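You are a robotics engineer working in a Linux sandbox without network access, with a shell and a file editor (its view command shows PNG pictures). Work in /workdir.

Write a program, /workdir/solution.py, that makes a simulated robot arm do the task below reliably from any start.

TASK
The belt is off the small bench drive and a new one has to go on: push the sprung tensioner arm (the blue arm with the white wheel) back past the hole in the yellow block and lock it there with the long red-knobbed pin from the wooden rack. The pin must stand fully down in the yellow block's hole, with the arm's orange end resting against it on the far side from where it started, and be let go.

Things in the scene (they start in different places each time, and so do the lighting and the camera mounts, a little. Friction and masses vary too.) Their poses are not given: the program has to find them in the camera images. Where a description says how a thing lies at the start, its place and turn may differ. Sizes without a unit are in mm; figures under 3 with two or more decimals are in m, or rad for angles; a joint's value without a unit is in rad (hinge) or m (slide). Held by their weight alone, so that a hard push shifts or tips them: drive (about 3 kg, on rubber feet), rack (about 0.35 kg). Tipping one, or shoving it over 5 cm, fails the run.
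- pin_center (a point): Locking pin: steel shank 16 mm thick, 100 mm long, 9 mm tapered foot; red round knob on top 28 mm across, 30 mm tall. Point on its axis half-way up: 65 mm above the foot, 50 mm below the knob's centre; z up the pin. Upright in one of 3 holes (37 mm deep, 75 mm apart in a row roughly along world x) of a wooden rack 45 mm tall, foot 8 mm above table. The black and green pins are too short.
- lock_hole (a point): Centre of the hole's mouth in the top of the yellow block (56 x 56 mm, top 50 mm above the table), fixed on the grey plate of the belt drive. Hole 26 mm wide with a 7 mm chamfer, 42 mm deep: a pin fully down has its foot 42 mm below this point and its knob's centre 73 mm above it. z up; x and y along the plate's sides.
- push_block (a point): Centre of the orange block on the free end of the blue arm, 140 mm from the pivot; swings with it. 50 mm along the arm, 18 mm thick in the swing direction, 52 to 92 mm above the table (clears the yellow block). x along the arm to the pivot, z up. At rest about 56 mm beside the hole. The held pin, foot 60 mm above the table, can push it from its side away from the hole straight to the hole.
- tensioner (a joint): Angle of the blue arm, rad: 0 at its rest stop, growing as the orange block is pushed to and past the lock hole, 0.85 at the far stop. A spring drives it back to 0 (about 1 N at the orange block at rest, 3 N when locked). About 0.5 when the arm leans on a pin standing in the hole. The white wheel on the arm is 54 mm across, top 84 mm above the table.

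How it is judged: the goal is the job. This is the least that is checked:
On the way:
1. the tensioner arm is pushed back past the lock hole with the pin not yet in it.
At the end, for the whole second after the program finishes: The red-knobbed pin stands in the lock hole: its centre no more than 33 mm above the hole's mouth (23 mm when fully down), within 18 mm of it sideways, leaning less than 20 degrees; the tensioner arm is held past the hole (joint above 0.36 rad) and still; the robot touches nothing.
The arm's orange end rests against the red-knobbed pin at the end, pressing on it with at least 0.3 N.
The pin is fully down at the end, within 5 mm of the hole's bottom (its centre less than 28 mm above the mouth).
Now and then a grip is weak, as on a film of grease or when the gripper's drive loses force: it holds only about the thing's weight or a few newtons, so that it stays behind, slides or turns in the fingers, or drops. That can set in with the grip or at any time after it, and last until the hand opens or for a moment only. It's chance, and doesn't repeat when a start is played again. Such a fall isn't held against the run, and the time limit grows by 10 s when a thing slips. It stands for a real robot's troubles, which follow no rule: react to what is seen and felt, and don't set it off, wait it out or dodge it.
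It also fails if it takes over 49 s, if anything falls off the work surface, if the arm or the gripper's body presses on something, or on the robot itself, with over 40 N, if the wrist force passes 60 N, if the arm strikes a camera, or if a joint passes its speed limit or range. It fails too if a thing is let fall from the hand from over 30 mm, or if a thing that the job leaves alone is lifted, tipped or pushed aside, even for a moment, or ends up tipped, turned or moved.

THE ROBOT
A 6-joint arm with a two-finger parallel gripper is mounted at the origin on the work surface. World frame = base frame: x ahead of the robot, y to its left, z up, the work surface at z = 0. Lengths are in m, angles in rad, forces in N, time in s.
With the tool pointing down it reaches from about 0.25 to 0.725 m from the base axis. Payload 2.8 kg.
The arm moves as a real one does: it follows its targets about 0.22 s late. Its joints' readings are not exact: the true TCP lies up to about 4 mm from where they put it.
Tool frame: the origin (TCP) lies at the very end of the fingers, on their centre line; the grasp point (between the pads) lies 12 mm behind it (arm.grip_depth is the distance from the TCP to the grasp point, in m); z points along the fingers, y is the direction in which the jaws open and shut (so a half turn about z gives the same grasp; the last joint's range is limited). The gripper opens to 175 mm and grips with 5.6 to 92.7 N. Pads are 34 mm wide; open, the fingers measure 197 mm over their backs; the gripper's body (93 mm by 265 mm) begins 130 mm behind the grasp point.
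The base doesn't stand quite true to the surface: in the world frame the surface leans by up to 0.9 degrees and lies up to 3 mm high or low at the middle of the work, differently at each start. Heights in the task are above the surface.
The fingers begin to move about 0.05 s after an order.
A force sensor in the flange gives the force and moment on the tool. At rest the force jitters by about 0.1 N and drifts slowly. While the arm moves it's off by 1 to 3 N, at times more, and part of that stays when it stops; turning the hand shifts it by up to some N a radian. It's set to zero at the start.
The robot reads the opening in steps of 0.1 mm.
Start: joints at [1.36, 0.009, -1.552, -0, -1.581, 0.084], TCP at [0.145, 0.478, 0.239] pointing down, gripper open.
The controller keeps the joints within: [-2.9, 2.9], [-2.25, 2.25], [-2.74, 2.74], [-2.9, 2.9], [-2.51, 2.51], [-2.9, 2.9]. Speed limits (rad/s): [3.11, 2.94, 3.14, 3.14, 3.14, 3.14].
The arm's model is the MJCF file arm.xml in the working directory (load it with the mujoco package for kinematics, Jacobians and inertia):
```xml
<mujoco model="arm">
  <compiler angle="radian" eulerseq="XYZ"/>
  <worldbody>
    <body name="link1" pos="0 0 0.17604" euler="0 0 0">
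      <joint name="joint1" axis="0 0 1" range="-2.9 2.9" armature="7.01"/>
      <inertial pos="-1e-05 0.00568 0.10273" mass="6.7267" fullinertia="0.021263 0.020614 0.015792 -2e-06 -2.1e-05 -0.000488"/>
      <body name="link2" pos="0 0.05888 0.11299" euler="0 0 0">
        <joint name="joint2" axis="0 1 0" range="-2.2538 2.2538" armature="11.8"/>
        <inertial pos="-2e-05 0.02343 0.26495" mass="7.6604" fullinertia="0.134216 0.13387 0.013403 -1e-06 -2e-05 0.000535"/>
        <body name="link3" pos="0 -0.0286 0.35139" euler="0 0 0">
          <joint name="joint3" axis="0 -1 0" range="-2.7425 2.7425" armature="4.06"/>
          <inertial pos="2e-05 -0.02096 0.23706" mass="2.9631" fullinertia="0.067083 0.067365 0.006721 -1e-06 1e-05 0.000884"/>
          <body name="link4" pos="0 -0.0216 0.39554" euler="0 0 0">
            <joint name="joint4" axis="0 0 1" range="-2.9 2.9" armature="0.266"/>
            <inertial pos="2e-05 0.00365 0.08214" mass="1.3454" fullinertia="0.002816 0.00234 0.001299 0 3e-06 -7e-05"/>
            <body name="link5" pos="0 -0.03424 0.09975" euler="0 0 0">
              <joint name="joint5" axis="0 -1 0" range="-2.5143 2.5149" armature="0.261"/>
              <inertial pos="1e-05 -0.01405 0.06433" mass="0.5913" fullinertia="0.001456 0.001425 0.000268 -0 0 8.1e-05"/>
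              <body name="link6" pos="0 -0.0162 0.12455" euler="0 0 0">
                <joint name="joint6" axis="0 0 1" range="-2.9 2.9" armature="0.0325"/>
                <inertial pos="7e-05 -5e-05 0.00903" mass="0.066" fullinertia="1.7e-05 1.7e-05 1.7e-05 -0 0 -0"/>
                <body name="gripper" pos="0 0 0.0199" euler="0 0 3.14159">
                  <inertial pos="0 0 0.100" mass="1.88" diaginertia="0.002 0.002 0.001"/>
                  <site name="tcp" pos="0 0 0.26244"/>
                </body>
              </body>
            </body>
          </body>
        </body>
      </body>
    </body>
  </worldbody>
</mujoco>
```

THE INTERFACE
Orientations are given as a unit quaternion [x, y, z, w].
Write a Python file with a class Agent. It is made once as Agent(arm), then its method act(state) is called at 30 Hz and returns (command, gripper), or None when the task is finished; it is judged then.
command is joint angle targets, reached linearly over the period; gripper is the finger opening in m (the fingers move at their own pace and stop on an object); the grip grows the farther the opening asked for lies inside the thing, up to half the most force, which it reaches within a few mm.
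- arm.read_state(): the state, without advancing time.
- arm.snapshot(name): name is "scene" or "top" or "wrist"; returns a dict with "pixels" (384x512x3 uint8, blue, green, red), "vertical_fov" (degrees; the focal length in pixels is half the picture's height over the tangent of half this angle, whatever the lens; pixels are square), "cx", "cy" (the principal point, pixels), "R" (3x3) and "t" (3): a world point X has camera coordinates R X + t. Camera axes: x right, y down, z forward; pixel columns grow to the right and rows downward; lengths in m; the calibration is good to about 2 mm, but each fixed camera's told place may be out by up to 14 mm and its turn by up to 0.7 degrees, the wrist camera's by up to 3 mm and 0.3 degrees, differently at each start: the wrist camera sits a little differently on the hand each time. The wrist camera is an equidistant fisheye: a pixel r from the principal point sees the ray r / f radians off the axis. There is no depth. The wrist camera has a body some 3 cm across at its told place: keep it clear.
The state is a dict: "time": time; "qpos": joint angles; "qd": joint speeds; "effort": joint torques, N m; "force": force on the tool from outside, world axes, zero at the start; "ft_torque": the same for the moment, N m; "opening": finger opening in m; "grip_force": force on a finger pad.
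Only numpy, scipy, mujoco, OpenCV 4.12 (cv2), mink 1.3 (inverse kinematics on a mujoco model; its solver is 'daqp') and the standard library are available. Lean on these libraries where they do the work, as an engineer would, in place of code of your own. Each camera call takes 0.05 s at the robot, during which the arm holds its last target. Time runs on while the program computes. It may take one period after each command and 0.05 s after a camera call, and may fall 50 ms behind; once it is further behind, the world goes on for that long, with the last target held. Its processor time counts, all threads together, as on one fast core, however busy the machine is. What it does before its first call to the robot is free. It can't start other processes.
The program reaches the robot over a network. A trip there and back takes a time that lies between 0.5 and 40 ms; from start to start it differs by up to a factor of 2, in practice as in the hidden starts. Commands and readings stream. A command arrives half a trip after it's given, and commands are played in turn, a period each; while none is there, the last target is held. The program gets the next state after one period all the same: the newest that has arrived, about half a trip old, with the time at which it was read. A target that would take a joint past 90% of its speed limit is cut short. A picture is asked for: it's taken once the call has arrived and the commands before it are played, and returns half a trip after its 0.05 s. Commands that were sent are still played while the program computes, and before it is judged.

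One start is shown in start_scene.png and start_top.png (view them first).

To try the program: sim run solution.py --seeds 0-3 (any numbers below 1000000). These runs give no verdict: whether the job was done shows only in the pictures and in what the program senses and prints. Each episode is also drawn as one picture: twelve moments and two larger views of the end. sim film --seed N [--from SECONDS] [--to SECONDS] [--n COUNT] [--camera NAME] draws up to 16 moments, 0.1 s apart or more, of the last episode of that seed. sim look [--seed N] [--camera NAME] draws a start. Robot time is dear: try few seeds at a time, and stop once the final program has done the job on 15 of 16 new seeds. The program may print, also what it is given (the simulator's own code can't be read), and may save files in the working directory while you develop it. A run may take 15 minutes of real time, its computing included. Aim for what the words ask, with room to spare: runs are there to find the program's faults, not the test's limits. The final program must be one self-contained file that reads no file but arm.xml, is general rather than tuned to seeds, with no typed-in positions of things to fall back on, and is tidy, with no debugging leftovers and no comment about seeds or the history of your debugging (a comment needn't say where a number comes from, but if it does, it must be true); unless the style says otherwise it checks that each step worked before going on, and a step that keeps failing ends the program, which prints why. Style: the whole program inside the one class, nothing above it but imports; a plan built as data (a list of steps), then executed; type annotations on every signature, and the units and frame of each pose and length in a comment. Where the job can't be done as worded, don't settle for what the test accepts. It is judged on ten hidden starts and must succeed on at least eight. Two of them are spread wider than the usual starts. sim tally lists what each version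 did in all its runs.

```bash
cd /workdir; ls -la; cat arm.xml | head -50; sim --help; nproc
```

View /workdir/start_scene.png

View /workdir/start_top.png

```text
total 540
drwxr-xr-x  3 agent agent   4096 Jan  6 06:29 .
drwxr-xr-x 23 root  root    4096 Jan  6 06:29 ..
-rw-r--r--  1 agent agent   2090 Jan  1  1970 arm.xml
drwxr-xr-x  2 agent agent   4096 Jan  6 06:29 pics
-rw-r--r--  1 agent agent 288753 Jan  1  1970 start_scene.png
-rw-r--r--  1 agent agent 242168 Jan  1  1970 start_top.png
<mujoco model="arm">
  <compiler angle="radian" eulerseq="XYZ"/>
  <worldbody>
    <body name="link1" pos="0 0 0.17604" euler="0 0 0">
      <joint name="joint1" axis="0 0 1" range="-2.9 2.9" armature="7.01"/>
      <inertial pos="-1e-05 0.00568 0.10273" mass="6.7267" fullinertia="0.021263 0.020614 0.015792 -2e-06 -2.1e-05 -0.000488"/>
      <body name="link2" pos="0 0.05888 0.11299" euler="0 0 0">
        <joint name="joint2" axis="0 1 0" range="-2.2538 2.2538" armature="11.8"/>
        <inertial pos="-2e-05 0.02343 0.26495" mass="7.6604" fullinertia="0.134216 0.13387 0.013403 -1e-06 -2e-05 0.000535"/>
        <body name="link3" pos="0 -0.0286 0.35139" euler="0 0 0">
          <joint name="joint3" axis="0 -1 0" range="-2.7425 2.7425" armature="4.06"/>
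          <inertial pos="2e-05 -0.02096 0.23706" mass="2.9631" fullinertia="0.067083 0.067365 0.006721 -1e-06 1e-05 0.000884"/>
          <body name="link4" pos="0 -0.0216 0.39554" euler="0 0 0">
            <joint name="joint4" axis="0 0 1" range="-2.9 2.9" armature="0.266"/>
            <inertial pos="2e-05 0.00365 0.08214" mass="1.3454" fullinertia="0.002816 0.00234 0.001299 0 3e-06 -7e-05"/>
            <body name="link5" pos="0 -0.03424 0.09975" euler="0 0 0">
              <joint name="joint5" axis="0 -1 0" range="-2.5143 2.5149" armature="0.261"/>
              <inertial pos="1e-05 -0.01405 0.06433" mass="0.5913" fullinertia="0.001456 0.001425 0.000268 -0 0 8.1e-05"/>
              <body name="link6" pos="0 -0.0162 0.12455" euler="0 0 0">
                <joint name="joint6" axis="0 0 1" range="-2.9 2.9" armature="0.0325"/>
                <inertial pos="7e-05 -5e-05 0.00903" mass="0.066" fullinertia="1.7e-05 1.7e-05 1.7e-05 -0 0 -0"/>
                <body name="gripper" pos="0 0 0.0199" euler="0 0 3.14159">
                  <inertial pos="0 0 0.100" mass="1.88" diaginertia="0.002 0.002 0.001"/>
                  <site name="tcp" pos="0 0 0.26244"/>
                </body>
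              </body>
            </body>
          </body>
        </body>
      </body>
    </body>
  </worldbody>
</mujoco>usage: sim [-h] {run,look,film,tally} ...

positional arguments:
  {run,look,film,tally}

options:
  -h, --help            show this help message and exit
4
```

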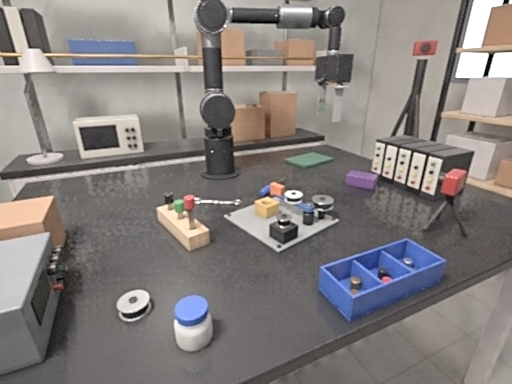

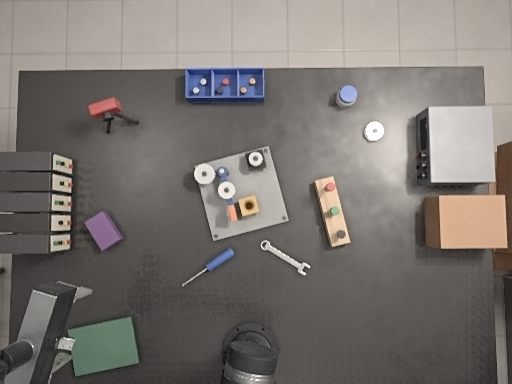

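```bash
cd /workdir; for c in run look film tally; do sim $c --help; done; ls pics; for s in 1 2 3 4 5 6; do sim look --seed $s --camera top; done; sim look --seed 1 --camera wrist; ls pics
```

```text
usage: sim run [-h] [--seeds SEEDS] [--film] program

positional arguments:
  program

options:
  -h, --help     show this help message and exit
  --seeds SEEDS
  --film
usage: sim look [-h] [--seed SEED] [--camera CAMERA]

options:
  -h, --help       show this help message and exit
  --seed SEED
  --camera CAMERA
usage: sim film [-h] [--seed SEED] [--from START] [--to STOP] [--n N]
                [--camera CAMERA]

options:
  -h, --help       show this help message and exit
  --seed SEED
  --from START
  --to STOP
  --n N
  --camera CAMERA
usage: sim tally [-h] [program]

positional arguments:
  program

options:
  -h, --help  show this help message and exit
picture: /workdir/pics/look_1.png
picture: /workdir/pics/look_2.png
picture: /workdir/pics/look_3.png
picture: /workdir/pics/look_4.png
picture: /workdir/pics/look_5.png
picture: /workdir/pics/look_6.png
picture: /workdir/pics/look_7.png
look_1.png
look_2.png
look_3.png
look_4.png
look_5.png
look_6.png
look_7.png
```

```bash
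cd /workdir; python3 -c "
import cv2,numpy as np
im=[cv2.imread(f'pics/look_{i}.png') for i in range(1,8)]
print([i.shape for i in im])
cv2.imwrite('m.png',np.vstack([np.hstack(im[:3]),np.hstack(im[3:6])]))
"
```

View /workdir/m.png

View /workdir/pics/look_7.png

```text
[(384, 512, 3), (384, 512, 3), (384, 512, 3), (384, 512, 3), (384, 512, 3), (384, 512, 3), (384, 512, 3)]
```

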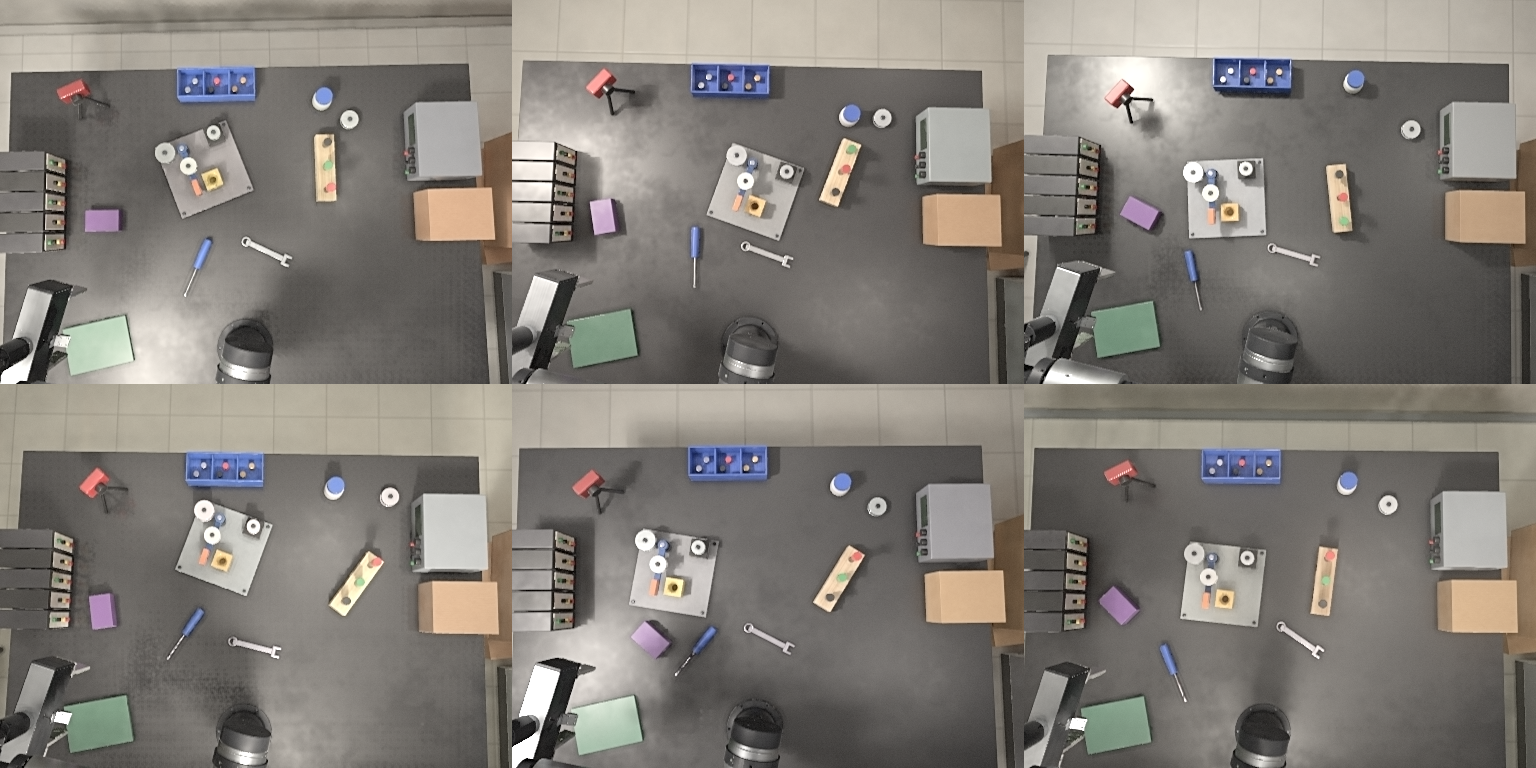

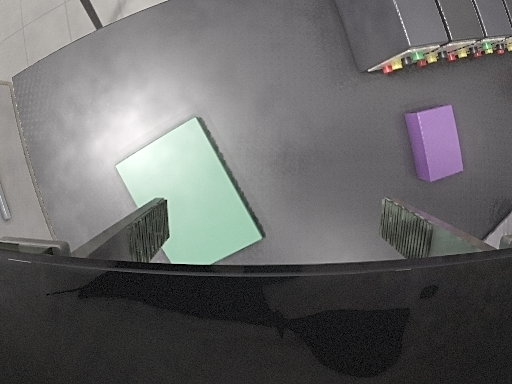

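```bash
cd /workdir; mkdir -p dev; cat > probe0.py <<'E'
import numpy as np, mujoco, pickle
class Agent:
    def __init__(s, arm):
        s.arm=arm
        m=mujoco.MjModel.from_xml_path('arm.xml'); d=mujoco.MjData(m)
        st=arm.read_state(); print(st, arm.grip_depth, [a for a in dir(arm) if a[0]!='_'])
        d.qpos[:]=st['qpos']; mujoco.mj_kinematics(m,d)
        R=d.site_xmat[0].reshape(3,3); p=d.site_xpos[0]; print(R,p)
        for n in ['scene','top','wrist']:
            c=arm.snapshot(n); Rc=np.array(c['R']); t=np.array(c['t'])
            print(n,{k:v for k,v in c.items() if k!='pixels'}, -Rc.T@t)
        print(R.T@(-Rc.T@t-p), R.T@Rc.T)
    def act(s,st): return None
E
sim run probe0.py --seeds 1
```

```text
seed 1: ran (1.57 s)
  peaks (forces smoothed over 0.04 s; joint_speed as a share of its limit): {'wrist_N': 0.02, 'joint_speed': 0.0}
  printed:
    {'time': 0.0, 'qpos': array([ 1.35960665e+00,  8.92972922e-03, -1.55233379e+00,  1.13554755e-04,
           -1.58089863e+00,  8.36032452e-02]), 'qd': array([-0.00038335,  0.00053001, -0.00217463,  0.0002427 ,  0.00346225,
            0.00330834]), 'effort': array([ -0.29739074, -25.92435917,  31.45281999,  -1.31215074,
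             0.04317484,   0.03889208]), 'force': array([0., 0., 0.]), 'ft_torque': array([0.01228601, 0.0081902 , 0.0046295 ]), 'grip_force': 0.0, 'opening': 0.175001} 0.0115 ['MotionError', 'grip_depth', 'read_state', 'snapshot']
    [[ 2.90538036e-01  9.56863416e-01 -2.30405007e-04]
     [ 9.56863270e-01 -2.90538120e-01 -5.33036952e-04]
     [-5.76984997e-04 -6.55985785e-05 -9.99999831e-01]] [0.1452158  0.47836111 0.23823176]
    scene {'vertical_fov': 67.27561413539371, 'cx': 257.17127725846836, 'cy': 189.57921763093705, 'R': array([[ 0.45977912,  0.88802346,  0.00418348],
           [ 0.312557  , -0.15741504, -0.93676498],
           [-0.83121073,  0.43201255, -0.34993409]]), 't': array([-0.20332407, -0.08516047,  1.35365526])} [ 1.24527444 -0.41764506  0.39476538]
    top {'vertical_fov': 46.46899188919472, 'cx': 255.57033348261248, 'cy': 188.1071360518381, 'R': array([[-0.0202771 , -0.99977468, -0.00627894],
           [-0.99709994,  0.02068282, -0.07323887],
           [ 0.07335224,  0.00477566, -0.99729466]]), 't': array([-0.01591449,  0.5096763 ,  1.47779543])} [ 0.39947591 -0.03350989  1.51102568]
    wrist {'vertical_fov': 62.606898987754, 'cx': 254.58310054114187, 'cy': 191.11331980409096, 'R': array([[ 0.95695033, -0.29025005,  0.00098444],
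           [-0.28551004, -0.94070119,  0.18320831],
           [-0.05225016, -0.17560232, -0.98307362]]), 't': array([0.01840197, 0.46664979, 0.57704916])} [0.14577433 0.54565035 0.48176957]
    [ 0.06440836 -0.01903162 -0.24357376] [[ 3.00291074e-04 -9.83179653e-01 -1.82640851e-01]
     [ 9.99999403e-01  1.03427883e-04  1.08739477e-03]
     [-1.05021425e-03 -1.82641068e-01  9.83179097e-01]]
1 run
```

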